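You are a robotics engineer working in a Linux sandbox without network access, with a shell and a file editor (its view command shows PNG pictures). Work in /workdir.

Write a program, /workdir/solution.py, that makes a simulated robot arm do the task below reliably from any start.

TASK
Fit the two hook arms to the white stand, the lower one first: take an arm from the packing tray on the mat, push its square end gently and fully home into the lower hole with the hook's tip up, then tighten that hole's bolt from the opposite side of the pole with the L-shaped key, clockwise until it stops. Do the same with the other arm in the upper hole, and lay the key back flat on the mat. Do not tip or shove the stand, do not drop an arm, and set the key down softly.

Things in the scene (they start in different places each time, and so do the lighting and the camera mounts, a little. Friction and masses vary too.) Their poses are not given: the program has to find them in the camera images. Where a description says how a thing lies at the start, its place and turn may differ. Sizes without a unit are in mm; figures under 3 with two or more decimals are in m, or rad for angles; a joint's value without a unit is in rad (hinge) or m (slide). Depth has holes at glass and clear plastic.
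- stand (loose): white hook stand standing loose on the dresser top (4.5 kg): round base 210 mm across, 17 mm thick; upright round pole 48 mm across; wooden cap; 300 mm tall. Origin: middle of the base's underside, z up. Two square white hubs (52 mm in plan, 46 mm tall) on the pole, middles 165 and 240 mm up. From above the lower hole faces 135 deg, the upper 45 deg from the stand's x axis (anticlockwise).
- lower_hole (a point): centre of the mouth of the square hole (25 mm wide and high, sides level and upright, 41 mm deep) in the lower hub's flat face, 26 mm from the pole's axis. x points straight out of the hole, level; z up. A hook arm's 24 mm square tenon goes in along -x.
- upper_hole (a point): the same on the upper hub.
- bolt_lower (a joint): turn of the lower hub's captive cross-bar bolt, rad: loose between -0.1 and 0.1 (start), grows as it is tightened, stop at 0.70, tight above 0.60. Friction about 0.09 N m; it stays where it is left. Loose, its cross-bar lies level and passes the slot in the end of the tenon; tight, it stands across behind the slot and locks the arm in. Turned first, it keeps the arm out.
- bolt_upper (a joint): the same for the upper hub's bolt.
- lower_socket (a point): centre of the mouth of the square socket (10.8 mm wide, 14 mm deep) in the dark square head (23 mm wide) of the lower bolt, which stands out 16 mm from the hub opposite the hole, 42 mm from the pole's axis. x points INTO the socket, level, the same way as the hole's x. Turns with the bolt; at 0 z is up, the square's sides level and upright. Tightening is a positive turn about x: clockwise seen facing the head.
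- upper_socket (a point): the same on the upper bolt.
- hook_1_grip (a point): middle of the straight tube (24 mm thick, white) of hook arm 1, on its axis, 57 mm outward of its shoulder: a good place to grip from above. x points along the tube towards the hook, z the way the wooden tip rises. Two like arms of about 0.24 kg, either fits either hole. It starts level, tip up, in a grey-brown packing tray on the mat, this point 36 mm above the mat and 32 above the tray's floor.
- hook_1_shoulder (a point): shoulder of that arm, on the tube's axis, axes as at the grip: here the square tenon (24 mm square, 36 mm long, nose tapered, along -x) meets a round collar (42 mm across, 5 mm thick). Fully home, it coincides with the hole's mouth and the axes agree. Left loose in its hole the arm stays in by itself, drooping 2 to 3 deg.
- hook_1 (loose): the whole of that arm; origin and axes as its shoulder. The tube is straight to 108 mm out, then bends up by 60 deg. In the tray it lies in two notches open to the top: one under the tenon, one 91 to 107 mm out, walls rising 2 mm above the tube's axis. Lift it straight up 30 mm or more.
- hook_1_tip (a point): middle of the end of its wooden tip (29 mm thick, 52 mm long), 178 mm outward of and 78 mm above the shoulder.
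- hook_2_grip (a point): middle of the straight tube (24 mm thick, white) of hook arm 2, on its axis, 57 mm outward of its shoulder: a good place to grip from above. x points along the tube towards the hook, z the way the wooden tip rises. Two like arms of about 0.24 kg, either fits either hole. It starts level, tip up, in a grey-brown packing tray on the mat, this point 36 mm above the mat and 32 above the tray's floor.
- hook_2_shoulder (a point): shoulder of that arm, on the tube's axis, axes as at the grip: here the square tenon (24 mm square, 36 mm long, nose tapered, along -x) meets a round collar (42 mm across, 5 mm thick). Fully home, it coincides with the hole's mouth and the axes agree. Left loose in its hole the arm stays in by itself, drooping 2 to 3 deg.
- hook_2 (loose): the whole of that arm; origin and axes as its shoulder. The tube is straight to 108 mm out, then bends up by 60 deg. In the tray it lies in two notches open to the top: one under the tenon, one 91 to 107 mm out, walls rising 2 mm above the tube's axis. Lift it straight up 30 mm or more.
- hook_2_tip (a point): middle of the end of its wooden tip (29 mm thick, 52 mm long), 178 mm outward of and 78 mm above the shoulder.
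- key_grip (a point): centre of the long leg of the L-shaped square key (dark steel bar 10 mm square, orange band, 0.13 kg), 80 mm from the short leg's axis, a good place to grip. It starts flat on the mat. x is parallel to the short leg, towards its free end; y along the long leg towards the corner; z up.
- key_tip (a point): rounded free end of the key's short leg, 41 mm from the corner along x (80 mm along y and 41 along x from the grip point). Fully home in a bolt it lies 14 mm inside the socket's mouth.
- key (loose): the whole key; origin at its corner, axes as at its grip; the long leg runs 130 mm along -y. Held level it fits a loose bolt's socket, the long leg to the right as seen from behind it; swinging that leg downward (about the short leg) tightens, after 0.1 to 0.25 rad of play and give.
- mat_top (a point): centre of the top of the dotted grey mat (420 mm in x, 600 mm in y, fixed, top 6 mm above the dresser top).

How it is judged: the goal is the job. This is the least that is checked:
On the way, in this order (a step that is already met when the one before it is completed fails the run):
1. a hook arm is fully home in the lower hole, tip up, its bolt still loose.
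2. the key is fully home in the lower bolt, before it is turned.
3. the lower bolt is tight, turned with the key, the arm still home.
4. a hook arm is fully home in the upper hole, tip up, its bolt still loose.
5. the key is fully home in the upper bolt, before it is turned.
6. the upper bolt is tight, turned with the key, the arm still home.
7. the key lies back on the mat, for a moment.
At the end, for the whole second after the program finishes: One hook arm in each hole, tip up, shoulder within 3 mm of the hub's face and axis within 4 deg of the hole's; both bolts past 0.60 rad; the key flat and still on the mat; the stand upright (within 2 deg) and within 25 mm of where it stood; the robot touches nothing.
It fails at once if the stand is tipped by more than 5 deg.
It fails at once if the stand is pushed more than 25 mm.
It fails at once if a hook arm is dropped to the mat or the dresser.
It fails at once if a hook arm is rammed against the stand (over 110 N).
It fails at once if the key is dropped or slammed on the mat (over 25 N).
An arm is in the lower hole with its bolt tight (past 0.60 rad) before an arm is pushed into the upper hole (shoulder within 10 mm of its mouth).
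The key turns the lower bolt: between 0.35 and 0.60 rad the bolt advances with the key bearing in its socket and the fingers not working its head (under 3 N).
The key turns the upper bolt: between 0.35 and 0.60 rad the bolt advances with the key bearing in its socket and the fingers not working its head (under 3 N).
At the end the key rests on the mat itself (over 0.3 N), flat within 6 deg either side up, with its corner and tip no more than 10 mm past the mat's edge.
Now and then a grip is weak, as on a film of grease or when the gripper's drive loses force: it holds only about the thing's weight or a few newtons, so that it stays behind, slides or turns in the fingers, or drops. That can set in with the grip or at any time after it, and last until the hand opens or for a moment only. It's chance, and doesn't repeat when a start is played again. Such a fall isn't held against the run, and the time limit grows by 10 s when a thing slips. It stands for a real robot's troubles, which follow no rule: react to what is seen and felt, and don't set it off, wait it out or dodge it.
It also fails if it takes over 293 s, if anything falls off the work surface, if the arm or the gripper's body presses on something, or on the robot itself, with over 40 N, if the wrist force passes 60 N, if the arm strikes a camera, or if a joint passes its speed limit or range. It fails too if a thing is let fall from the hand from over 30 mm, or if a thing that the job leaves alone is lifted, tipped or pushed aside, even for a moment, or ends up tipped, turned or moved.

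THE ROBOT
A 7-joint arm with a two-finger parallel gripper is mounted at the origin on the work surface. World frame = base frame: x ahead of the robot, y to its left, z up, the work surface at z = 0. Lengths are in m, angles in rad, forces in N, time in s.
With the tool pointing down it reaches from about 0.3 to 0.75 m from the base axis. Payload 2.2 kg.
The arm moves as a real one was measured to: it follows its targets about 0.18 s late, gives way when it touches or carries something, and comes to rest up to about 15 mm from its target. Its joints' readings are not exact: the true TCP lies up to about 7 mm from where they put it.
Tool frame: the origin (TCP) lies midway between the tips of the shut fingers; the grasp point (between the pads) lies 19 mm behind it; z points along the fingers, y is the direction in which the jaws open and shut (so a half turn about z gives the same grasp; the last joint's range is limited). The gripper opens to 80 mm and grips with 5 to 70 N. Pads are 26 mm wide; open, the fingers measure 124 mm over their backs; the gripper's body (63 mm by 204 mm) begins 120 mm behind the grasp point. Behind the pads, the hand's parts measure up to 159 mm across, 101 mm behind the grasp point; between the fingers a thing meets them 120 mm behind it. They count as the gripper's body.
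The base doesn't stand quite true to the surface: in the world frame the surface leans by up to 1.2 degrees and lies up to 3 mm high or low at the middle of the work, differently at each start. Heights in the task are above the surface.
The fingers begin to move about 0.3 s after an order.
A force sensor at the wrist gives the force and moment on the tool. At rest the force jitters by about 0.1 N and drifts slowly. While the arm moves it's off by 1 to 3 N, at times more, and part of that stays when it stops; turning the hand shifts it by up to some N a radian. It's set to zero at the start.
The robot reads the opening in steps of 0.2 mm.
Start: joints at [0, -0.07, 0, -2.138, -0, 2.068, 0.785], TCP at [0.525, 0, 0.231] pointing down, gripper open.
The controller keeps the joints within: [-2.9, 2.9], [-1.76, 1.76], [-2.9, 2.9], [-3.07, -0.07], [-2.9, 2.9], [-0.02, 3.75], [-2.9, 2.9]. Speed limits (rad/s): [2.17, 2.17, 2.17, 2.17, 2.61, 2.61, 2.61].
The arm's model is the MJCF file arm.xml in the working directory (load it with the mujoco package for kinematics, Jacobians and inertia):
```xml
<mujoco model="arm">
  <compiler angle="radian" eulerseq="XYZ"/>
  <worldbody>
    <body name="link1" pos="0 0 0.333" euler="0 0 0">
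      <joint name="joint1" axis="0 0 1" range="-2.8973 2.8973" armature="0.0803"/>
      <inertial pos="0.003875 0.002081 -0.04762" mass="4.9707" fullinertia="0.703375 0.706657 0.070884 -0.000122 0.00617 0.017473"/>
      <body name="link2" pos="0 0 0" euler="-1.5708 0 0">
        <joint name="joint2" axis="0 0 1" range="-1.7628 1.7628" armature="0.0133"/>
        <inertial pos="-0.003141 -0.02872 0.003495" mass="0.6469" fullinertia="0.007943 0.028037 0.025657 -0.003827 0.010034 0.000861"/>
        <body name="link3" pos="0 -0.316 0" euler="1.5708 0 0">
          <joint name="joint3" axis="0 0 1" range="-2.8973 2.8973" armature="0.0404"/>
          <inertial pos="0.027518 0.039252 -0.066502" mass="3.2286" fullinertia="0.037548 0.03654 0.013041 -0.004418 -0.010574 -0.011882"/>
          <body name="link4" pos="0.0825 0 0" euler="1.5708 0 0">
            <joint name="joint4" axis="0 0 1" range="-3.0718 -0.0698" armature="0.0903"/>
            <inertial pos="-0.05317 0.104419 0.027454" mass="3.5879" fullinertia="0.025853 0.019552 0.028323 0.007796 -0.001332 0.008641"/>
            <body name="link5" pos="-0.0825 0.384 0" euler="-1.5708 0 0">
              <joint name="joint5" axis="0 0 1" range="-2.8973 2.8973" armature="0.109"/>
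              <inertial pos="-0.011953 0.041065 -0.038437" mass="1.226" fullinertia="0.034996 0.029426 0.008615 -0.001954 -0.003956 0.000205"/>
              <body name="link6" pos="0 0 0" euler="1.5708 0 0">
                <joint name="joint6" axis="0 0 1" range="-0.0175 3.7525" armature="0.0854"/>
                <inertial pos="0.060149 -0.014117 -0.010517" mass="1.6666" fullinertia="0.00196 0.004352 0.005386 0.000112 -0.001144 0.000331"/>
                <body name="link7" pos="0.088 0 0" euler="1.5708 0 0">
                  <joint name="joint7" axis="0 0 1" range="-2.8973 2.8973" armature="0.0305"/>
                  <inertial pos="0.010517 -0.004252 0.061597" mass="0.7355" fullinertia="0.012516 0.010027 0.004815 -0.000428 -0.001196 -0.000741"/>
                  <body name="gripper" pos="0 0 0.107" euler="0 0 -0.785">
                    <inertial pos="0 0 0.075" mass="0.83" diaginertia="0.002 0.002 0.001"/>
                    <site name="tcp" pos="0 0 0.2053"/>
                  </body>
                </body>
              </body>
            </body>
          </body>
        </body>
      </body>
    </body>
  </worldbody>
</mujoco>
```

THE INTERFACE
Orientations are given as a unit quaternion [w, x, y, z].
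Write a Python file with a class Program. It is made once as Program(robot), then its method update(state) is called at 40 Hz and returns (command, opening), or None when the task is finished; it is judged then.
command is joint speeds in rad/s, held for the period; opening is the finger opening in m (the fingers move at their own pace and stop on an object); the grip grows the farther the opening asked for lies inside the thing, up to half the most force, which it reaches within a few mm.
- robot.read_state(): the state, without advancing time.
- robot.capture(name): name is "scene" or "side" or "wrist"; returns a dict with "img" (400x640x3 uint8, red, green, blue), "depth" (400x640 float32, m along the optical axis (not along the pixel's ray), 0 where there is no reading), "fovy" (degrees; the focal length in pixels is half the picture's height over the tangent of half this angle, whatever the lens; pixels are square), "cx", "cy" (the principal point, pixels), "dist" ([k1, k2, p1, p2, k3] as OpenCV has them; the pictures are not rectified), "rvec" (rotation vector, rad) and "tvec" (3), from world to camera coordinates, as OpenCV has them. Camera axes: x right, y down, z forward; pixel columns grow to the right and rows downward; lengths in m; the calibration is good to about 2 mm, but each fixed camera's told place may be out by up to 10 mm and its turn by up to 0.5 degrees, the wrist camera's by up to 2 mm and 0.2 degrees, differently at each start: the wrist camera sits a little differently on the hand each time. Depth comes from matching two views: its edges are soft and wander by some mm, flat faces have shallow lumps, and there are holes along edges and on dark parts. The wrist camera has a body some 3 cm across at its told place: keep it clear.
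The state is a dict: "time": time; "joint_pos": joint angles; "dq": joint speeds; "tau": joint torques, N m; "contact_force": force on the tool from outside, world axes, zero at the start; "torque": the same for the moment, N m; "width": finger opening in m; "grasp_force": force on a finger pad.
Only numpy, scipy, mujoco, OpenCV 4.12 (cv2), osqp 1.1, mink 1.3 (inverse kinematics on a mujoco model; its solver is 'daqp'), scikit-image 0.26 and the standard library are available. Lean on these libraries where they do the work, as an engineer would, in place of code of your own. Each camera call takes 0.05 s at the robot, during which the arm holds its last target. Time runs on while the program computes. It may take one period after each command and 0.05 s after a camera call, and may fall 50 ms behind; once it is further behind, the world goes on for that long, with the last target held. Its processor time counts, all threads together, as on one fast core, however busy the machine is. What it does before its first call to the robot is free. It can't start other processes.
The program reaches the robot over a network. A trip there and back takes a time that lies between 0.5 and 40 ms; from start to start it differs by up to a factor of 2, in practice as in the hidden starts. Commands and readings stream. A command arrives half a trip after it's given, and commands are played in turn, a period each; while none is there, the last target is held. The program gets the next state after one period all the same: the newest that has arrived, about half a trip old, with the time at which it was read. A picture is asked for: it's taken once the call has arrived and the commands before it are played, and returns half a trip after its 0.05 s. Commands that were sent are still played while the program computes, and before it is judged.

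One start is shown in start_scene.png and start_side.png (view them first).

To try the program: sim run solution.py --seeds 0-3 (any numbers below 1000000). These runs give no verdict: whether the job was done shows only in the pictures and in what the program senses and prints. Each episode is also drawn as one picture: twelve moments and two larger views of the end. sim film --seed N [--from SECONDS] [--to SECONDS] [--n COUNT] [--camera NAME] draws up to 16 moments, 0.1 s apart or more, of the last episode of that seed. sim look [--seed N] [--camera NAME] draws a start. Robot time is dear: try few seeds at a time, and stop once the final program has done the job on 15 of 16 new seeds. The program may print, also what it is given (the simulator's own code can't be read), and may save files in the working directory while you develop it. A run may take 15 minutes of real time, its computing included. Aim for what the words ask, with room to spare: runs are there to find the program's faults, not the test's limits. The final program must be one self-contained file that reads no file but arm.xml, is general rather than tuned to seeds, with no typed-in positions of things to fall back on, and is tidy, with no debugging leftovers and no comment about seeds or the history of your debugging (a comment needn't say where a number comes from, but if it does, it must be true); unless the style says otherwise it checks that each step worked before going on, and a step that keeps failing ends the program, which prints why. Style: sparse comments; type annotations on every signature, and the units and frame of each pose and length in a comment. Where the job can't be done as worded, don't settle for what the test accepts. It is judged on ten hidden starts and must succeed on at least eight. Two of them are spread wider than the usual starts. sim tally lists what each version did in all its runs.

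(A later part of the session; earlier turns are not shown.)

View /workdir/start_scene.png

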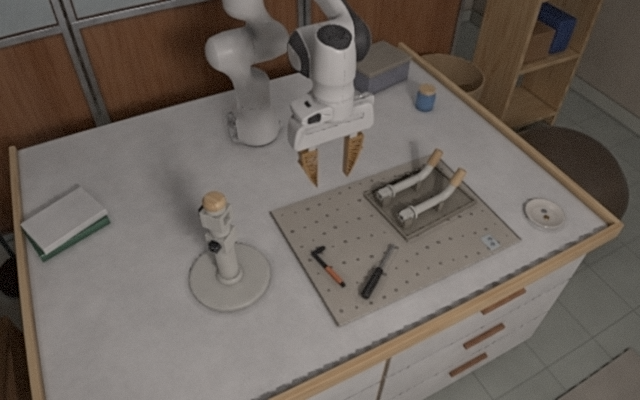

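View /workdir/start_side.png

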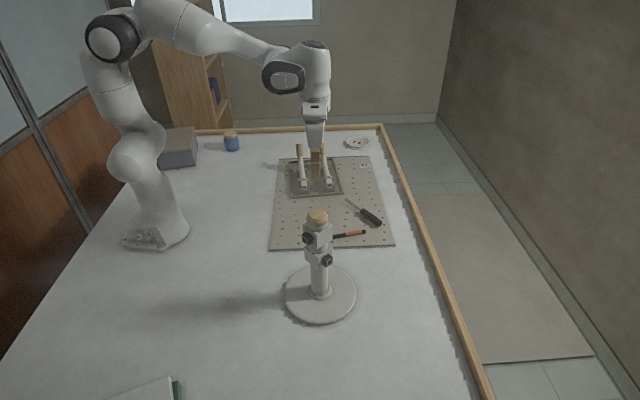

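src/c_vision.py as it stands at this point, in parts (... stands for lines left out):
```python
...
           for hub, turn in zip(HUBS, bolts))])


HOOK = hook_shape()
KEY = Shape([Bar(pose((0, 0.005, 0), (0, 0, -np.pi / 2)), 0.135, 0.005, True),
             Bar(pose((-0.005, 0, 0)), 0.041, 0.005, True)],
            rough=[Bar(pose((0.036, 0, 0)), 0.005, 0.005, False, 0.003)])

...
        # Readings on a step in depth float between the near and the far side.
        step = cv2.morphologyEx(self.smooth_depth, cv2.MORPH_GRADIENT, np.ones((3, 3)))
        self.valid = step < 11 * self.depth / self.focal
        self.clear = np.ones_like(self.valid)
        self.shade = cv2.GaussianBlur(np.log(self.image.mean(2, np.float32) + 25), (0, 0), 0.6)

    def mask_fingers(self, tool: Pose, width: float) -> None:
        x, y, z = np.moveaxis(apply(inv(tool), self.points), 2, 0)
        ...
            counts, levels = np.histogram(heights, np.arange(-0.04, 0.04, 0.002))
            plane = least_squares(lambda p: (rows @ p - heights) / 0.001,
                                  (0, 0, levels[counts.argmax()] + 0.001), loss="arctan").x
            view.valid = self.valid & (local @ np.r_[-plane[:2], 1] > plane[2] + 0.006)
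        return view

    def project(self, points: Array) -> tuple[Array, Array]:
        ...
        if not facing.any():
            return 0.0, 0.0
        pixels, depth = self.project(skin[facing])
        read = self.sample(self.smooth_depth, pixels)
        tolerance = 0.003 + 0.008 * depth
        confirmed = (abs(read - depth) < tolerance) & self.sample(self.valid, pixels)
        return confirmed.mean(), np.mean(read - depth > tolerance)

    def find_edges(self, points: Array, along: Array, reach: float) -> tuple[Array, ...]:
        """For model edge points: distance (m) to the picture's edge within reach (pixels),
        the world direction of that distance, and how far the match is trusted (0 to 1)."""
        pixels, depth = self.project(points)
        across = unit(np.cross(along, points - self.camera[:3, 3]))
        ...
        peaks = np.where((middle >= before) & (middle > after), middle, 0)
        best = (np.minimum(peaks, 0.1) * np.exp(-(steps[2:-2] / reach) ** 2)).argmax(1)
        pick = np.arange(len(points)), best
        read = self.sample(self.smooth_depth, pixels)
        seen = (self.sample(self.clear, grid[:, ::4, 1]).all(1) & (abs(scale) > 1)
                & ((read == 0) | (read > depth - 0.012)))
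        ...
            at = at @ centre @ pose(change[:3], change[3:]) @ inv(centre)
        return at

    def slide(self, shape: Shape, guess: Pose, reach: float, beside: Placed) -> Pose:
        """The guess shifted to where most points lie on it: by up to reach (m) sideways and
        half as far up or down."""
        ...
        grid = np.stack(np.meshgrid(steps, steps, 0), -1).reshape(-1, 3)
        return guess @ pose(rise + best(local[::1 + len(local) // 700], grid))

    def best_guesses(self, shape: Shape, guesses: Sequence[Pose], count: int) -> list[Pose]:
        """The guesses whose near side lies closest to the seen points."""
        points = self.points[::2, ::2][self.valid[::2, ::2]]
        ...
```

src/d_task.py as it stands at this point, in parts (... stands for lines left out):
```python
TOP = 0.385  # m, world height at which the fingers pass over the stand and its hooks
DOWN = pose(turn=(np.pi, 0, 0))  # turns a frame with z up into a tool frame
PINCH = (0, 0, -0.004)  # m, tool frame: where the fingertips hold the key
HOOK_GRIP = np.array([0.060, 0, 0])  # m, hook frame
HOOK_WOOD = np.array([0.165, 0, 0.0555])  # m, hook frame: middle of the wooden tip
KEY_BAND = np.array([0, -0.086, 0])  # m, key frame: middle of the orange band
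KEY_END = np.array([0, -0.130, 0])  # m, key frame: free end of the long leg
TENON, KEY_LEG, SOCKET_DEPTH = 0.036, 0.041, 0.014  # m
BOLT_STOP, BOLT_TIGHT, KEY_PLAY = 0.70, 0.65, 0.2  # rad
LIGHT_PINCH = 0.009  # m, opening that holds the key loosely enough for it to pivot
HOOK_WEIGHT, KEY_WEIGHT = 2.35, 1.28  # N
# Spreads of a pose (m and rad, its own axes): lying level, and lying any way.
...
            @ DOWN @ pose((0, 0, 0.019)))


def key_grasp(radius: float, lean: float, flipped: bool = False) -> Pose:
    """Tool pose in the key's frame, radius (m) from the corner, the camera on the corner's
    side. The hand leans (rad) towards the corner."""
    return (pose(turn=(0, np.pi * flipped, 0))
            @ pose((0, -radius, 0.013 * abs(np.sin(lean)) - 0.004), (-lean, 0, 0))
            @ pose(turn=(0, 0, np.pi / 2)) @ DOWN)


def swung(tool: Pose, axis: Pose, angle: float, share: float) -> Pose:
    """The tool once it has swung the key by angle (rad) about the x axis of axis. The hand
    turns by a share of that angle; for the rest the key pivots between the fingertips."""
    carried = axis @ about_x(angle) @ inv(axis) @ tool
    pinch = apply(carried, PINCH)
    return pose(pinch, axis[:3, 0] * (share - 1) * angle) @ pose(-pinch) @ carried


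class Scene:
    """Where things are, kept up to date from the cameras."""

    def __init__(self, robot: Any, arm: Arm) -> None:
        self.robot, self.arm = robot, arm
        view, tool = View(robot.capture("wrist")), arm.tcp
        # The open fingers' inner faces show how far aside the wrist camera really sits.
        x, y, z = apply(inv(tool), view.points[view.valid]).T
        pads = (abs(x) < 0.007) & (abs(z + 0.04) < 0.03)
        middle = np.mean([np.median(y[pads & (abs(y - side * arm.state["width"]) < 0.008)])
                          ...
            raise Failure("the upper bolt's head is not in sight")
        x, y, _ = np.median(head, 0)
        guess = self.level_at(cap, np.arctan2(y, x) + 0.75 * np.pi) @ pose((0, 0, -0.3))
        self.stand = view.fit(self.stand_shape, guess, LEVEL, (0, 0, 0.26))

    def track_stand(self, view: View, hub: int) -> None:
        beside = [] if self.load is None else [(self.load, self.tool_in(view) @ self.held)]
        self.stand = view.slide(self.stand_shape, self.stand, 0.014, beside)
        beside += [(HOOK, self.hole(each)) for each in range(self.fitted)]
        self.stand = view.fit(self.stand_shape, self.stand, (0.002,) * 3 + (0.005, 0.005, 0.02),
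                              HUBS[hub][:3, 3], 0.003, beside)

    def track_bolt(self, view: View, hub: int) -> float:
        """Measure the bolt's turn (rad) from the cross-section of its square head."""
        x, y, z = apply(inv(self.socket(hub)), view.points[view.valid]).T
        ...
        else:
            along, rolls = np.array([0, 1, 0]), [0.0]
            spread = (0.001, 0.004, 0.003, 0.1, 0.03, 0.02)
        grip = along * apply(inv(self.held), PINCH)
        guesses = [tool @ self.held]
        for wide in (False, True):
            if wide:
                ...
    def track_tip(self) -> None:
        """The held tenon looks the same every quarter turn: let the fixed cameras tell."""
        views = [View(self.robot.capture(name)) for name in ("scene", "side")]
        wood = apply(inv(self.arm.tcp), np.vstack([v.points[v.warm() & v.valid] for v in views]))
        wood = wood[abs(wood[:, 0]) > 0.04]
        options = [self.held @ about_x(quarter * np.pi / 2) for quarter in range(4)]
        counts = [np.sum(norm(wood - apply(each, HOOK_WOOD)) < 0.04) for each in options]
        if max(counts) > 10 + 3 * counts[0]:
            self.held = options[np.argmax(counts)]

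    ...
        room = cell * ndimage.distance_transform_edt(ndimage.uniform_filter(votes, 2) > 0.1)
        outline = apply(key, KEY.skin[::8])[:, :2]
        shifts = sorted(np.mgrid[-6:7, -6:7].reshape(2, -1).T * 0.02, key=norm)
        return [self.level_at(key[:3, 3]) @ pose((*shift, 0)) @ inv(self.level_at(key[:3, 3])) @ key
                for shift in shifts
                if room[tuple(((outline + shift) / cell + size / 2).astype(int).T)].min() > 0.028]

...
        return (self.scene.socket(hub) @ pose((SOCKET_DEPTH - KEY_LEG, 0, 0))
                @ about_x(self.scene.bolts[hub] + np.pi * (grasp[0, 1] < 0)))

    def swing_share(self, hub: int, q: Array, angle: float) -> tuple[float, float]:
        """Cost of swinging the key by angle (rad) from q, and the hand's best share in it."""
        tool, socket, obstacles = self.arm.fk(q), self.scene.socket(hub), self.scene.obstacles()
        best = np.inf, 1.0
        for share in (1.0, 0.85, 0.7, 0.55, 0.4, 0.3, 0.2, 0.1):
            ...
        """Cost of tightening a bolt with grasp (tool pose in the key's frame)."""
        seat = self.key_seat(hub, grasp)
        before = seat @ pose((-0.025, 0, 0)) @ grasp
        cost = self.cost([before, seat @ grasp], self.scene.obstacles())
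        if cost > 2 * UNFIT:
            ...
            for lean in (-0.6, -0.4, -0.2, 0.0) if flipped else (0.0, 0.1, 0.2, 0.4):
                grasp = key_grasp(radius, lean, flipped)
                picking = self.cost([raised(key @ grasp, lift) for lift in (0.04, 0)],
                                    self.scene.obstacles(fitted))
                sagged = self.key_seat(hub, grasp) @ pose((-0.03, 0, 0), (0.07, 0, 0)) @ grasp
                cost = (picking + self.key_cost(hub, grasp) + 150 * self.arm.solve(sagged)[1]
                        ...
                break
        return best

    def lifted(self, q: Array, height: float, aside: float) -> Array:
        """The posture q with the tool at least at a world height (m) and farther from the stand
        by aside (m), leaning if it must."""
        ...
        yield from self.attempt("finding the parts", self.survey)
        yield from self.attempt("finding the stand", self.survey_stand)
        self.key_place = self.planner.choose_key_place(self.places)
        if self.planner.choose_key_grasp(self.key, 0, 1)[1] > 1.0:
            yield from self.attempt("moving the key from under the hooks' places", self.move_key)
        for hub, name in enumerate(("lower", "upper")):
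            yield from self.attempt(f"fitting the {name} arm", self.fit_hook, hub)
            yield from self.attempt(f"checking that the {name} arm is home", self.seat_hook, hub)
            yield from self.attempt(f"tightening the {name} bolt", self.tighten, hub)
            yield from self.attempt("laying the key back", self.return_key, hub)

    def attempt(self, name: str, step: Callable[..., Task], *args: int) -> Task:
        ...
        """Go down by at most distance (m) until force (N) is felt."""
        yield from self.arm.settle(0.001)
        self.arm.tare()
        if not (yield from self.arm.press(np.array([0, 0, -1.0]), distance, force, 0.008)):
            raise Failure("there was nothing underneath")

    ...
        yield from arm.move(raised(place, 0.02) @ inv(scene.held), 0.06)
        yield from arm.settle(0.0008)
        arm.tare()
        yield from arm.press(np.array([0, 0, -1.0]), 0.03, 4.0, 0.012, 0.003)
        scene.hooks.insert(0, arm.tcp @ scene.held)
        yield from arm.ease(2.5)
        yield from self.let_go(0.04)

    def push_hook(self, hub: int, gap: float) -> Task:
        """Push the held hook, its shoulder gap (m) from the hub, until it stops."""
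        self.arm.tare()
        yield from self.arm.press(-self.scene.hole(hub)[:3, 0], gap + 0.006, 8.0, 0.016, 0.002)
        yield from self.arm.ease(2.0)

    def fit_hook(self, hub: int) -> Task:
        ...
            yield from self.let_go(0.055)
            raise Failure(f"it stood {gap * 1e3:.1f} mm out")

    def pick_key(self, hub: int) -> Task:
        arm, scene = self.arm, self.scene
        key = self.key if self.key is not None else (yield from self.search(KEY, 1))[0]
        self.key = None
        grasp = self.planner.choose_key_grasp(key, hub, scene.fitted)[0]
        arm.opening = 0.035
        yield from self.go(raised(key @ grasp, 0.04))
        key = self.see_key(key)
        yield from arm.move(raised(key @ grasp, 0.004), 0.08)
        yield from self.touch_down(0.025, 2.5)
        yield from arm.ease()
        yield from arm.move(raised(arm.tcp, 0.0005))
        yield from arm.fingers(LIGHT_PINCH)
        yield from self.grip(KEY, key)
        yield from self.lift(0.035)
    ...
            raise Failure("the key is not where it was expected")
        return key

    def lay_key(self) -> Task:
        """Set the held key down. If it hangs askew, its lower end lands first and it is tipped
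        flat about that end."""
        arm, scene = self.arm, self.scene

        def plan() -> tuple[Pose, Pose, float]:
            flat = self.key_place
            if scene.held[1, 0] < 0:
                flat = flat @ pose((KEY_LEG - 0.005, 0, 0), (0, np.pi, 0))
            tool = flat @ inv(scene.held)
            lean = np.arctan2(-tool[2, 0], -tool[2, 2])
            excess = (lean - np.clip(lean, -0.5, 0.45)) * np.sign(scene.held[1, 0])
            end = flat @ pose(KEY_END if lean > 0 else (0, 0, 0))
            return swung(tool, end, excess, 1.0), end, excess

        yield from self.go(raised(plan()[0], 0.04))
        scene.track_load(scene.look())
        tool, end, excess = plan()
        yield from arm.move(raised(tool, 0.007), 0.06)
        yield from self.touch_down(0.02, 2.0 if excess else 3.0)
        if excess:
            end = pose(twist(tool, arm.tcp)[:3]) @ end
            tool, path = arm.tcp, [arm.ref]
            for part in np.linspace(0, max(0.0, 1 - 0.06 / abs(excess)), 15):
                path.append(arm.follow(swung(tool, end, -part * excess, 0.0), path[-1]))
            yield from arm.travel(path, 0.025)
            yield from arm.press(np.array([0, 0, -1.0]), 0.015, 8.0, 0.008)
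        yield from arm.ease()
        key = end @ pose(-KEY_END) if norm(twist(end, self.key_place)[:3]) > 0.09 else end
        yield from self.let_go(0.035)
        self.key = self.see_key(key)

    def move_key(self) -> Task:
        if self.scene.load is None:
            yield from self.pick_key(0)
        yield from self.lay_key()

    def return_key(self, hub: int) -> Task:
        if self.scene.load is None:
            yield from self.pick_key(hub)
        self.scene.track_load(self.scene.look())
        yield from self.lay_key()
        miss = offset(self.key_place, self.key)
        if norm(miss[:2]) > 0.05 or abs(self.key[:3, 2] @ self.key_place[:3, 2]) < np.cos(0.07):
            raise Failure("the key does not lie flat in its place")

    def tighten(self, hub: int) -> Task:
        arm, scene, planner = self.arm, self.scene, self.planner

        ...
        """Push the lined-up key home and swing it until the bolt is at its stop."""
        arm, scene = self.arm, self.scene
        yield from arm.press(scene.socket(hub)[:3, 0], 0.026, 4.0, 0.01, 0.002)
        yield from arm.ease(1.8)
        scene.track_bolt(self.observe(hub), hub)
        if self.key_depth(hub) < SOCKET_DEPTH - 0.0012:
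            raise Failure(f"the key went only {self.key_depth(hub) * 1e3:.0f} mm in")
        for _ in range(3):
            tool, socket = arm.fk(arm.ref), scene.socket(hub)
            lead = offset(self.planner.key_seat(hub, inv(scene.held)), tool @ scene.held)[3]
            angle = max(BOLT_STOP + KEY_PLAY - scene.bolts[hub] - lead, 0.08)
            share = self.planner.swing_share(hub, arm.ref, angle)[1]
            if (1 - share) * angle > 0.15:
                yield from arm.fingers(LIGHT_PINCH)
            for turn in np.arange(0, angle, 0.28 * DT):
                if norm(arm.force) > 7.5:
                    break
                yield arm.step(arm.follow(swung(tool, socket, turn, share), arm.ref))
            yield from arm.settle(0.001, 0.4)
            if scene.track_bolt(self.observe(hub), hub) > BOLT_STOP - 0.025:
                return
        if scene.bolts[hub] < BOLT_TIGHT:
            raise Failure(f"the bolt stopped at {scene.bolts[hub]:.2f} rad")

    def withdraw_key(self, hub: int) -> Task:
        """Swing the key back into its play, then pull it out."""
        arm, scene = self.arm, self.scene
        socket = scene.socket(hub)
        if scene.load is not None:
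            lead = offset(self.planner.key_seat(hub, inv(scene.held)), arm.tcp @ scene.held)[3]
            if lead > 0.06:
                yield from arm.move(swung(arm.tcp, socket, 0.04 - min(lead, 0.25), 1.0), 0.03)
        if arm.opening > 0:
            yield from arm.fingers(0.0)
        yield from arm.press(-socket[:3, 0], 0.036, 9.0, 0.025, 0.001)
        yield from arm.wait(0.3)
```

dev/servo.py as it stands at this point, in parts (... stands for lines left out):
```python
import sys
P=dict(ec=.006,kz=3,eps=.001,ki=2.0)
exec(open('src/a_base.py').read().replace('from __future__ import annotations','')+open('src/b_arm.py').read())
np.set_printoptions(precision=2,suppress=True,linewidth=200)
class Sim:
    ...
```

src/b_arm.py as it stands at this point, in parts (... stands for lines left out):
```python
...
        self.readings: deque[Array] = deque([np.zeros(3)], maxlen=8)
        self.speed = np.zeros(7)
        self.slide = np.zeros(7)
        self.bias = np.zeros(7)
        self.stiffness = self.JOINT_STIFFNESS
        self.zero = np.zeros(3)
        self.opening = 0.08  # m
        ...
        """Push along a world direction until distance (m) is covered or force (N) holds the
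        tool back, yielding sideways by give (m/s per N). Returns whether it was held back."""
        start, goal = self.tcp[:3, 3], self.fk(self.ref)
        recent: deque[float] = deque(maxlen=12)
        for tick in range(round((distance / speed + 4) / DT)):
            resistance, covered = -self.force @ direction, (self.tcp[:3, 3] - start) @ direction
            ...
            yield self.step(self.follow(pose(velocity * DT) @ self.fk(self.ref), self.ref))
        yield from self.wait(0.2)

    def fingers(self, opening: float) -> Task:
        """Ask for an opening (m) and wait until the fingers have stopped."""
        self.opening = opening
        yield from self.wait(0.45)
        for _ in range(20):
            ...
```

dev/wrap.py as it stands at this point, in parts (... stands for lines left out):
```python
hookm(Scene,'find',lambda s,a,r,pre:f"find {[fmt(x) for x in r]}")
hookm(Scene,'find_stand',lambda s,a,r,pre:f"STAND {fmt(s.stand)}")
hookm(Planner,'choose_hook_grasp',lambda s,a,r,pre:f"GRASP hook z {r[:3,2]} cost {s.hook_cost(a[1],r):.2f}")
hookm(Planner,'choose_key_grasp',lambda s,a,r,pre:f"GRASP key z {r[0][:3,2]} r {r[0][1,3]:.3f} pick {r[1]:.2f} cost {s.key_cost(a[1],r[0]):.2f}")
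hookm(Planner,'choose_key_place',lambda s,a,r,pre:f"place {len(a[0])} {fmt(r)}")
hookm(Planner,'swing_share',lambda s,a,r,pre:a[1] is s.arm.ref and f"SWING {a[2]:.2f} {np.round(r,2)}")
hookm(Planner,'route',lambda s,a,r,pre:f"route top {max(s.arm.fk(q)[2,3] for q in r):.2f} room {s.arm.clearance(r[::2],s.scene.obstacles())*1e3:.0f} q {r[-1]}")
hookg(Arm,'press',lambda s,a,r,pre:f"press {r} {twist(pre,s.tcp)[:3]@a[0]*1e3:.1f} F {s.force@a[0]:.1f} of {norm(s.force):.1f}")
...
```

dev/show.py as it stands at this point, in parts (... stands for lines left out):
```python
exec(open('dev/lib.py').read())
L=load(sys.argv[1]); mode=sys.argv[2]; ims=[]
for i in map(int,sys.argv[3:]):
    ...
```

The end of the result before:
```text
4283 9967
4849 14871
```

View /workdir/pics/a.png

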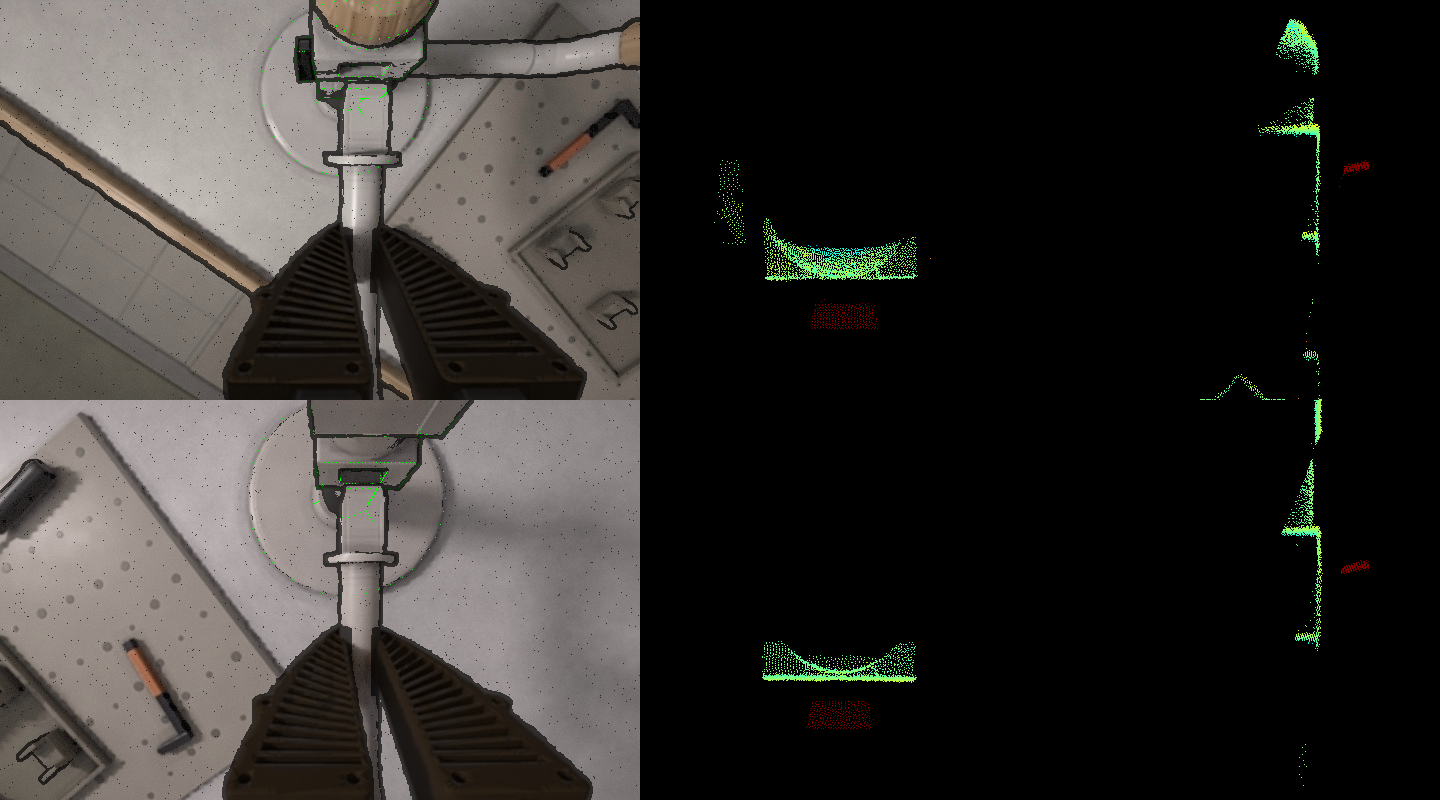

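```bash
cd /workdir; python - <<'E'
exec(open('dev/rep.py').read())
rep('src/c_vision.py','HOOK = hook_shape()\n','HOOK = hook_shape()\nGROUND = Shape([Bar(pose((0, 0, -0.02), UPWARDS), 0.025, 0.3)])  # stand frame: the top under it\n')
rep('src/d_task.py','''        beside = [] if self.load is None else [(self.load, self.tool_in(view) @ self.held)]
''','''        beside = [(GROUND, self.stand)]
        if self.load is not None:
            beside.append((self.load, self.tool_in(view) @ self.held))
''','guess, LEVEL, (0, 0, 0.26))','guess, LEVEL, (0, 0, 0.26), 0.008,\n                              [(GROUND, guess)])')
E
python dev/t9.py; echo NOSLIDE; sed "1a View.slide=lambda s,sh,g,r,b:s.fit(sh,g,(.005,)*5+(.01,),(0,0,.2),r,b)" dev/t9.py > dev/t9b.py; python dev/t9b.py; python dev/show.py 7 z 26 27
```

View /workdir/pics/a.png

```text
5 53 True vs guess [-0.1 -0.3 -0.6  0.  -0.  -0.2] vs old [-3.   0.2  0.5  0.3  0.3  1.8] spread [0.1 0.1 0.  0.1 0.  0.6] 0.14
6 35 True vs guess [ 0.  -0.2  0.1  0.   0.  -0. ] vs old [-5.4  4.4  0.5  0.  -0.3  4.3] spread [0.1 0.  0.1 0.  0.  0.2] 0.11
6 36 True vs guess [-12.6  -6.6   0.1  -0.2   0.1  -4.6] vs old [-19.2   0.1   0.3  -0.1  -0.1   0.4] spread [0.1 0.2 0.1 0.1 0.1 0.6] 0.12
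6 39 False vs guess [-14.6  -3.4  -0.8   0.1   0.6  -5.7] vs old [-9.2 -2.2  0.7  0.6 -0.3  4.5] spread [0.  0.  0.1 0.  0.  0.2] 0.14
7 44 True vs guess [-0.1 -0.5  0.3  0.1 -0.1  0.5] vs old [-3.   4.3  0.6  0.1  0.  -0.1] spread [0.1 0.1 0.1 0.  0.1 0.3] 0.13
7 48 False vs guess [ 0.2 -0.   0.5  0.  -0.1  0.3] vs old [-0.2  0.   0.6  0.  -0.2 -0. ] spread [0.1 0.1 0.1 0.  0.1 0.1] 0.12
7 49 False vs guess [ 0.2 -0.1  0.6  0.1 -0.1  0.4] vs old [-0.2  0.1  1.  -0.4 -0.2  0.2] spread [0.1 0.1 0.1 0.  0.1 0.3] 0.12
7 50 False vs guess [-0.8  1.9 -2.6 -0.3 -0.5 -0.7] vs old [-0.3 -0.   0.8  0.  -0.1  0.2] spread [0.  0.1 0.1 0.1 0.  0.1] 0.13
NOSLIDE
5 53 True vs guess [-0.1 -0.3 -0.6  0.1 -0.  -0.3] vs old [-3.   0.2  0.5  0.3  0.3  1.8] spread [0.  0.1 0.1 0.1 0.1 0.4] 0.12
6 35 True vs guess [ 0.  -0.2  0.1  0.   0.  -0.1] vs old [-5.4  4.4  0.5  0.  -0.3  4.2] spread [0.1 0.  0.1 0.  0.1 0.3] 0.13
6 36 True vs guess [-12.5  -6.5   0.1  -0.1   0.1  -5.1] vs old [-19.    0.2   0.3   0.   -0.1  -0. ] spread [0.1 0.1 0.1 0.  0.1 0.3] 0.13
6 39 False vs guess [-14.6  -3.4  -0.8   0.1   0.6  -5.8] vs old [-9.2 -2.2  0.6  0.6 -0.3  4.4] spread [0.  0.  0.1 0.  0.  0. ] 0.13
7 44 True vs guess [-0.  -0.6  0.4  0.1  0.   0.6] vs old [-2.9  4.3  0.7  0.1  0.1 -0. ] spread [0.1 0.1 0.1 0.1 0.1 0.2] 0.1
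7 48 False vs guess [ 0.2  0.1  0.5  0.  -0.1  0.5] vs old [-0.2  0.1  0.7  0.  -0.1  0.2] spread [0.  0.1 0.1 0.1 0.1 0.2] 0.12
7 49 False vs guess [ 0.2 -0.2  0.7  0.1 -0.2  0.3] vs old [-0.2  0.1  1.1 -0.4 -0.3  0.2] spread [0.  0.  0.  0.1 0.  0.1] 0.12
7 50 False vs guess [-0.8  1.9 -2.6 -0.4 -0.5 -0.7] vs old [-0.3  0.   0.8 -0.1 -0.1  0.2] spread [0.  0.  0.1 0.1 0.  0. ] 0.14
```

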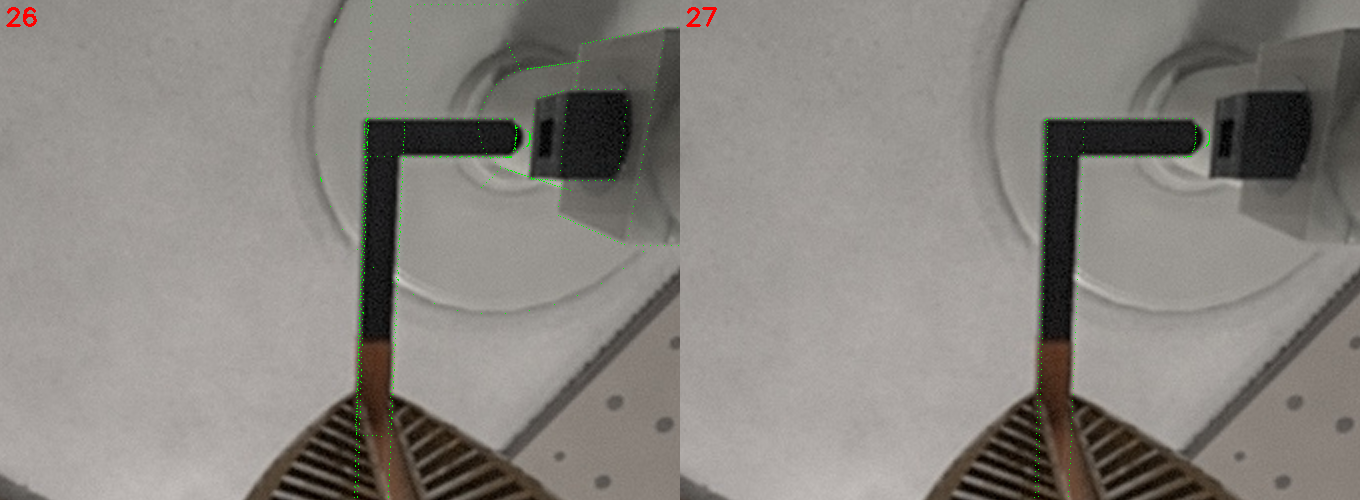

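```bash
cd /workdir; python - <<'E'
exec(open('dev/rep.py').read())
def cut(f,a,b,new):
    s=open(f).read(); i=s.index(a); j=s.index(b,i); open(f,'w').write(s[:i]+new+s[j:])
open('dev/rep.py','a').write('''
def cut(f,a,b,new):
    s=open(f).read(); i=s.index(a); j=s.index(b,i) if b else len(s); open(f,'w').write(s[:i]+new+s[j:])
''')
exec(open('dev/rep.py').read())
V,A,T='src/c_vision.py','src/b_arm.py','src/d_task.py'
cut(V,'    def slide(','    def best_guesses(','')
rep(V,'''        self.clear = np.ones_like(self.valid)
''','''        self.clear = np.ones_like(self.valid)
        self.floor = np.zeros_like(self.valid)
''','''            view.valid = self.valid & (local @ np.r_[-plane[:2], 1] > plane[2] + 0.006)
''','''            view.floor = local @ np.r_[-plane[:2], 1] < plane[2] + 0.006
            view.valid = self.valid & ~view.floor
''')
cut(V,'        read = self.sample(self.smooth_depth, pixels)\n        tolerance','    def find_edges','''        tolerance = 0.003 + 0.008 * depth
        confirmed = abs(self.sample(self.smooth_depth, pixels) - depth) < tolerance
        nearest = self.sample(cv2.erode(self.smooth_depth, np.ones((3, 3))), pixels)
        return (np.mean(confirmed & self.sample(self.clear & ~self.floor, pixels)),
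                np.mean(nearest - depth > tolerance))

''')
cut(A,'    def ease(','    def fingers(','''    def ease(self) -> Task:
        """After press: stay where the contact has stopped the tool, without pushing on."""
        self.ref = np.clip(self.state["joint_pos"], self.low, self.high)
        self.past.extend([self.ref] * self.DELAY)
        self.bias = (self.bias + 2 * self.free_bias) / 3
        yield from self.wait(0.35)

''')
rep(A,'        self.bias = np.zeros(7)\n','        self.bias = self.free_bias = np.zeros(7)  # N m\n','''        recent: deque[float]''','''        self.free_bias = self.bias
        recent: deque[float]''',
'''    def fingers(self, opening: float) -> Task:
        """Ask for an opening (m) and wait until the fingers have stopped."""
''','''    def fingers(self, opening: float) -> Task:
        """Ask for an opening (m) and wait until the fingers have stopped."""
''')
cut(T,'        beside = [(GROUND','    def track_bolt','''        for gate, spread in ((0.014, (0.005,) * 5 + (0.01,)),
                             (0.003, (0.002,) * 3 + (0.005, 0.005, 0.02))):
            beside = [(GROUND, self.stand), *((HOOK, self.hole(i)) for i in range(self.fitted))]
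            if self.load is not None:
                beside.append((self.load, self.tool_in(view) @ self.held))
            self.stand = view.fit(self.stand_shape, self.stand, spread, HUBS[hub][:3, 3], gate,
                                  beside)

''')
rep(T,'''        wood = apply(inv(self.arm.tcp), np.vstack([v.points[v.warm() & v.valid] for v in views]))
        wood = wood[abs(wood[:, 0]) > 0.04]
''','''        wood = np.vstack([view.points[view.warm() & view.valid] for view in views])
        for other in (*self.hooks, *map(self.hole, range(self.fitted))):
            wood = wood[norm(wood - apply(other, HOOK_WOOD)) > 0.06]
        wood = apply(inv(self.arm.tcp), wood[wood[:, 2] > 0.05])
        wood = wood[abs(wood[:, 0]) > 0.04]
''','if max(counts) > 10 + 3 * counts[0]:','if max(counts) > 12 + 10 * counts[0]:',
'PINCH = (0, 0, -0.004)  # m, tool frame: where the fingertips hold the key\n','',
'''        grip = along * apply(inv(self.held), PINCH)
''','''        grip = along * apply(inv(self.held), pinched(shape, self.held)[0])
''','gap + 0.006, 8.0, 0.016, 0.002)\n        yield from self.arm.ease(2.0)','gap + 0.005, 6.0, 0.016, 0.002)\n        yield from self.arm.ease()','arm.ease(2.5)','arm.ease()','arm.ease(1.8)','arm.ease()',
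'''        yield from arm.move(raised(arm.tcp, 0.0005))
''','''        yield from arm.move(raised(arm.tcp, 0.0007))
''')
cut(T,'def key_grasp(','class Scene','''def key_grasp(radius: float, lean: float, flipped: bool = False) -> Pose:
    """Tool pose in the key's frame, radius (m) from the corner, the camera on the corner's
    side. The hand leans (rad) towards the corner."""
    return (pose(turn=(0, np.pi * flipped, 0))
            @ pose((0, -radius, 0.013 * abs(np.sin(lean)) - 0.004), (-lean, 0, 0))
            @ pose(turn=(0, 0, np.pi / 2)) @ DOWN)


def pinched(shape: Shape, held: Pose) -> tuple[Array, float]:
    """Middle (m, tool frame) and area (m^2) of the pads' contact with a held shape."""
    pad = 0.001 * np.mgrid[-13:14, 0:1, -60:0].reshape(3, -1).T
    gap = shape.distance(apply(inv(held), pad))
    return pad[gap <= max(0.0, gap.min())].mean(0), 1e-6 * np.sum(gap <= 0)


def swung(tool: Pose, pinch: Array, axis: Pose, angle: float, share: float) -> Pose:
    """The tool once it has swung the key by angle (rad) about the x axis of axis. The hand
    turns by a share of that angle; for the rest the key pivots about pinch (m, tool frame)."""
    carried = axis @ about_x(angle) @ inv(axis) @ tool
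    centre = apply(carried, pinch)
    return pose(centre, axis[:3, 0] * (share - 1) * angle) @ pose(-centre) @ carried


''')
cut(T,'    def swing_share(','    def lifted(','''    def swing_share(self, hub: int, q: Array, pinch: Array, angle: float) -> tuple[float, float]:
        """Cost of swinging the key by angle (rad) from q, and the hand's best share in it.
        A pinch (m, tool frame) near the pads' edge makes a poor pivot."""
        tool, socket, obstacles = self.arm.fk(q), self.scene.socket(hub), self.scene.obstacles()
        best = np.inf, 1.0
        for share in (1.0, 0.85, 0.7, 0.55, 0.4, 0.3, 0.2, 0.1):
            pivot = (1 - share) * angle
            cost = pivot + 250 * abs(pinch[0]) * max(0.0, pivot - PAD_GIVE)
            if cost < best[0]:
                tools = [swung(tool, pinch, socket, part * angle, share) for part in (0.5, 1.0)]
                best = min(best, (cost + self.cost(tools, obstacles, q), share))
        return best

    def key_cost(self, hub: int, grasp: Pose) -> float:
        """Cost of tightening a bolt with grasp (tool pose in the key's frame)."""
        pinch, area = pinched(KEY, inv(grasp))
        if grasp[1, 0] < 0.5 or area < 6e-5:
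            return 10 * UNFIT
        seat = self.key_seat(hub, grasp)
        before = seat @ pose((-0.025, 0, 0)) @ grasp
        cost = self.cost([before, seat @ grasp], self.scene.obstacles())
        if cost > 2 * UNFIT:
            return 2 * cost
        q = self.arm.solve(seat @ grasp, self.arm.solve(before)[0])[0]
        angle = BOLT_STOP + KEY_PLAY - self.scene.bolts[hub]
        return cost + self.swing_share(hub, q, pinch, angle)[0]

    def choose_key_grasp(self, key: Pose, hub: int | None, fitted: int) -> tuple[Pose, float]:
        """Tool pose in the key's frame for a hub's bolt, or with None just to move the key,
        and the cost of picking it up past fitted hooks."""
        flipped, obstacles = key[2, 2] < 0, self.scene.obstacles(fitted)

        def picking(grasp: Pose) -> float:
            return self.cost([raised(key @ grasp, lift) for lift in (0.04, 0)], obstacles)

        options = []
        if hub is not None:
            for radius in (0.075, 0.09, 0.105):
                for lean in (-0.55, -0.4, -0.2, 0.0) if flipped else (0.0, 0.1, 0.2, 0.35, 0.5):
                    grasp = key_grasp(radius, lean, flipped)
                    sagged = self.key_seat(hub, grasp) @ pose((-0.03, 0, 0), (0.07, 0, 0)) @ grasp
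                    cost = abs(lean) + 10 * (radius - 0.075) + 150 * self.arm.solve(sagged)[1]
                    if all(cost < option[0] for option in options):
                        options.append((cost + picking(grasp) + self.key_cost(hub, grasp), grasp))
        if all(option[0] > 2 * UNFIT for option in options):
            for lean in (0.0, 0.25, -0.25, 0.5, -0.5):
                for about_face in (0, np.pi):
                    grasp = key_grasp(0.06, lean, flipped) @ pose(turn=(0, 0, about_face))
                    options.append((picking(grasp) + abs(lean) + about_face / 10, grasp))
        grasp = min(options, key=lambda option: option[0])[1]
        return grasp, picking(grasp)

    def choose_key_place(self, places: Sequence[Pose]) -> Pose:
        """A place where the hand comes down clear of both fitted hooks, the arm not folded."""
        obstacles = self.scene.obstacles(2)

        def merit(place: Pose) -> float:
            q, miss = self.arm.solve(place @ key_grasp(0.09, 0.25))
            path = [q, self.lifted(q, 0.08, 0), self.lifted(q, 0.15, 0)]
            return (min(0.045, self.arm.clearance(path, obstacles)) - miss
                    - 0.2 * max(0.0, 0.5 - norm(place[:2, 3])))

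        return max(places[:60], key=lambda place: round(merit(place), 3))

''')
cut(T,'    def lay_key(','    def tighten(','''    def lay_key(self) -> Task:
        """Set the held key down. If it hangs too askew for the hand to level it, its lower end
        lands first and it is tipped flat about that end."""
        arm, scene = self.arm, self.scene
        flat = self.key_place
        if scene.held[2, 2] > 0.3:
            flat = flat @ pose((KEY_LEG - 0.005, 0, 0), (0, np.pi, 0))

        def plan() -> tuple[Pose, Pose, float]:
            tool = flat @ inv(scene.held)
            lean = np.arctan2(np.cross(tool[:3, 2], -UP) @ flat[:3, 0], -tool[2, 2])
            excess = lean - np.clip(lean, -0.6, 0.6)
            end = flat @ pose(KEY_END * (excess * flat[2, 2] > 0))
            return end @ about_x(excess) @ inv(end) @ tool, end, excess

        yield from self.go(raised(plan()[0], 0.04))
        scene.track_load(scene.look())
        tool, end, excess = plan()
        yield from arm.move(raised(tool, 0.008), 0.06)
        yield from self.touch_down(0.02, 2.0)
        yield from arm.ease()
        yield from arm.fingers(LIGHT_PINCH)
        if abs(excess) > 0.15:
            end = pose(twist(tool, arm.tcp)[:3]) @ end
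            tool, pinch, path = arm.tcp, pinched(KEY, scene.held)[0], [arm.ref]
            for turn in np.linspace(0, 0.12 * np.sign(excess) - excess, 15):
                path.append(arm.follow(swung(tool, pinch, end, turn, 0.0), path[-1]))
            yield from arm.travel(path, 0.03)
            yield from arm.press(-UP, 0.02, 4.0, 0.008)
            yield from arm.ease()
        for arm.opening in np.linspace(LIGHT_PINCH, 0.011, 40):
            yield from arm.wait(DT)
        yield from self.let_go(0.035)
        self.key = self.see_key(flat)

    def return_key(self) -> Task:
        """Put the key in its place on the mat, from the hand or from wherever it lies."""
        if self.scene.load is None:
            yield from self.pick_key(None)
        else:
            self.scene.track_load(self.scene.look())
        yield from self.lay_key()
        miss = offset(self.key_place, self.key)
        if norm(miss[:2]) > 0.05 or abs(self.key[:3, 2] @ self.key_place[:3, 2]) < np.cos(0.08):
            raise Failure("the key does not lie flat in its place")

''')
cut(T,'        for _ in range(3):\n            tool, socket','','''        for _ in range(3):
            yield from self.swing_key(hub)
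            if scene.track_bolt(self.observe(hub), hub) > BOLT_STOP - 0.025:
                return
        if scene.bolts[hub] < BOLT_TIGHT:
            raise Failure(f"the bolt stopped at {scene.bolts[hub]:.2f} rad")

    def key_lead(self, hub: int) -> float:
        """How far (rad) the held key is turned ahead of the bolt."""
        held = self.scene.held
        return offset(self.planner.key_seat(hub, inv(held)), self.arm.tcp @ held)[3]

    def swing_key(self, hub: int) -> Task:
        """Swing the key round to the bolt's stop, pressing it lightly into the socket and
        yielding along its long leg."""
        arm, scene = self.arm, self.scene
        tool, socket, pinch = arm.fk(arm.ref), scene.socket(hub), pinched(KEY, scene.held)[0]
        angle = max(BOLT_STOP + KEY_PLAY - scene.bolts[hub] - self.key_lead(hub), 0.08)
        cost, share = self.planner.swing_share(hub, arm.ref, pinch, angle)
        if cost > 2 * UNFIT:
            raise Failure("the key cannot be swung any further")
        if (1 - share) * angle > PAD_GIVE:
            yield from arm.fingers(LIGHT_PINCH)
        legs = scene.held[:3, :2]
        for turn in np.arange(0, angle, 0.25 * DT):
            if norm(arm.force) > 7.5:
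                break
            excess = arm.force @ arm.tcp[:3, :3] @ legs + (1.0, 0)
            tool = tool @ pose(legs @ (excess - np.clip(excess, -1, 1)) * 0.002 * DT)
            yield arm.step(arm.follow(swung(tool, pinch, socket, turn, share), arm.ref))
        yield from arm.settle(0.001, 0.4)

    def withdraw_key(self, hub: int) -> Task:
        """Swing the key back into its play, then pull it out."""
        arm, scene = self.arm, self.scene
        socket = scene.socket(hub)
        if scene.load is not None and self.key_lead(hub) > 0.06:
            back = 0.04 - min(self.key_lead(hub), 0.25)
            share = 0.3 if arm.opening > 0 else 1.0
            yield from arm.move(swung(arm.tcp, pinched(KEY, scene.held)[0], socket, back, share),
                                0.03)
        if arm.opening > 0:
            yield from arm.fingers(0.0)
        yield from arm.press(-socket[:3, 0], 0.036, 7.0, 0.025, 0.002)
        yield from arm.wait(0.3)
''')
rep(T,"places\", self.move_key)","places\",\n                                    self.return_key)","self.return_key, hub)","self.return_key)","def pick_key(self, hub: int)","def pick_key(self, hub: int | None)",
"LIGHT_PINCH = 0.009","PAD_GIVE = 0.15  # rad that the key can twist in a firm pinch\nLIGHT_PINCH = 0.009","DOWN = pose(","UP = np.array([0, 0, 1.0])\nDOWN = pose(","np.array([0, 0, -1.0])","-UP",
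"""        if self.planner.choose_key_grasp(self.key, 0, 1)[1] > 1.0:
""","""        if self.planner.cost([raised(self.key @ key_grasp(0.09, 0.1), lift) for lift in (0.04, 0)],
                             self.scene.obstacles(1)) > 1.0:
""",
'''hub: int | None, fitted: int) -> tuple[Pose, float]:
        """Tool pose in the key's frame for a hub's bolt, or with None just to move the key,
        and the cost of picking it up past fitted hooks."""''','''hub: int | None) -> Pose:
        """Tool pose in the key's frame for a hub's bolt, or with None just to move the key."""''','self.scene.obstacles(fitted)','self.scene.obstacles()',
'''        grasp = min(options, key=lambda option: option[0])[1]
        return grasp, picking(grasp)''','''        return min(options, key=lambda option: option[0])[1]''','choose_key_grasp(key, hub, scene.fitted)[0]','choose_key_grasp(key, hub)',
'''        return [self.level_at(key[:3, 3]) @ pose((*shift, 0)) @ inv(self.level_at(key[:3, 3])) @ key
''','''        yaw = np.arctan2(key[1, 0], key[0, 0])
        return [self.level_at(key[:3, 3]) @ pose((*shift, 0), (0, 0, yaw))
''')
rep('dev/wrap.py','''{r[0][:3,2]} r {r[0][1,3]:.3f} pick {r[1]:.2f} cost {s.key_cost(a[1],r[0]):.2f}''','''{r[:3,2]} r {r[1,3]:.3f} cost {s.key_cost(a[1] or 0,r):.2f}''','SWING {a[2]:.2f}','SWING {a[3]:.2f} {a[2]*1e3}')
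E
cat > dev/t11.py <<'E'
exec(open('dev/lib.py').read()); import cProfile,pstats
for sd in (4,6,7):
    L=load(sd); t=time.time(); a,s,p,key,pl=mkscene(L); t1=time.time(); X=p.choose_key_place(pl); print(sd,len(s.hooks),fmt(s.stand),fmt(key),fmt(X),t1-t,time.time()-t1)
    s.fitted=2; s.hooks=[]; s.load=KEY; g=p.choose_key_grasp(X,1); s.held=inv(g); a.ref=a.solve(p.key_seat(1,g)@pose((-.04,0,0),(.5,0,0))@g)[0]
    pr=cProfile.Profile(); r=pr.runcall(p.route,raised(X,.04)@g); print(g[:3,2],max(a.fk(q)[2,3] for q in r),len(list(a.travel(r)))*DT,pstats.Stats(pr).total_tt)
pstats.Stats(pr).sort_stats('cumtime').print_stats(12)
E
python dev/t11.py | cut -c1-170; head -8 data/s5.txt; python dev/show.py 5 f 2 3 12 13
```

View /workdir/pics/a.png

```text
4 2 [ 582.05 -290.58    4.11   -0.79    0.12  -14.77] [536.91  52.25  15.1   -0.51  -0.27  89.68] [536.91  52.25  15.1   -0.23   0.33  89.68] 1.4509506225585938 1.8720006
[ 0.   -0.34 -0.94] 0.3860362483048121 4.675 1.126243503
6 2 [ 530.65 -293.11    5.78   -0.33    0.41    8.76] [428.63  21.24  19.67  -0.4    1.24  83.84] [508.63  21.24  19.37   0.17   0.17  83.85] 1.3327751159667969 1.5241756
[ 0.   -0.34 -0.94] 0.3865679642905884 4.7 1.2173595470000016
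7 2 [ 491.89 -259.74    1.38    0.43   -0.89   -7.19] [539.01 -23.1   17.06  -0.46  -1.85 100.29] [539.01  16.9   17.59  -0.4   -1.46 100.31] 1.3123836517333984 1.5711240
[ 0.   -0.2  -0.98] 0.38513104317735153 4.125 1.623308554
         696845 function calls (693306 primitive calls) in 1.623 seconds

   Ordered by: cumulative time
   List reduced from 223 to 12 due to restriction <12>

   ncalls  tottime  percall  cumtime  percall filename:lineno(function)
        1    0.001    0.001    1.623    1.623 <string>:987(route)
 3676/137    0.001    0.000    1.166    0.009 {built-in method builtins.max}
       52    0.000    0.000    1.127    0.022 <string>:1012(<genexpr>)
       32    0.001    0.000    1.127    0.035 <string>:1003(climb)
      106    0.024    0.000    0.815    0.008 <string>:996(room)
      106    0.230    0.002    0.774    0.007 <string>:147(clearance)
    22575    0.536    0.000    0.536    0.000 {method 'reduce' of 'numpy.ufunc' objects}
       45    0.001    0.000    0.465    0.010 <string>:159(solve)
       44    0.001    0.000    0.458    0.010 <string>:980(lifted)


   0.0 [1]    . route top 0.37 room 171 q [ 0.25 -0.35 -0.   -2.08 -0.    1.73  0.78]
   2.1 [2]    . find [array([506.1, 136.8,  45.5,  -0.5,  -1.2,  78.8])]
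   2.1 [2]    . route top 0.37 room 233 q [-0.25 -0.5  -0.   -2.21 -0.    1.71  0.78]
   4.7 [3]    . find [array([502.4, 133.4,  44.3,  -0.7,  -0.8,  78.5]), array([601.4, 114. ,  45.2,  -0.3,  -0.8,  78.7])]
   4.7 [4]    . find [array([503.7,  -1. ,  11.4,   0.4,  -2. ,  81. ])]
   4.7 [5] finding the parts: ok
   4.7 [5]    . route top 0.37 room 78 q [-0.53  0.1   0.   -1.59 -0.    1.69  0.26]
   7.1 [6]    . STAND [ 606.1 -264.1   -4.3    0.3   -0.4   -8.5]
```

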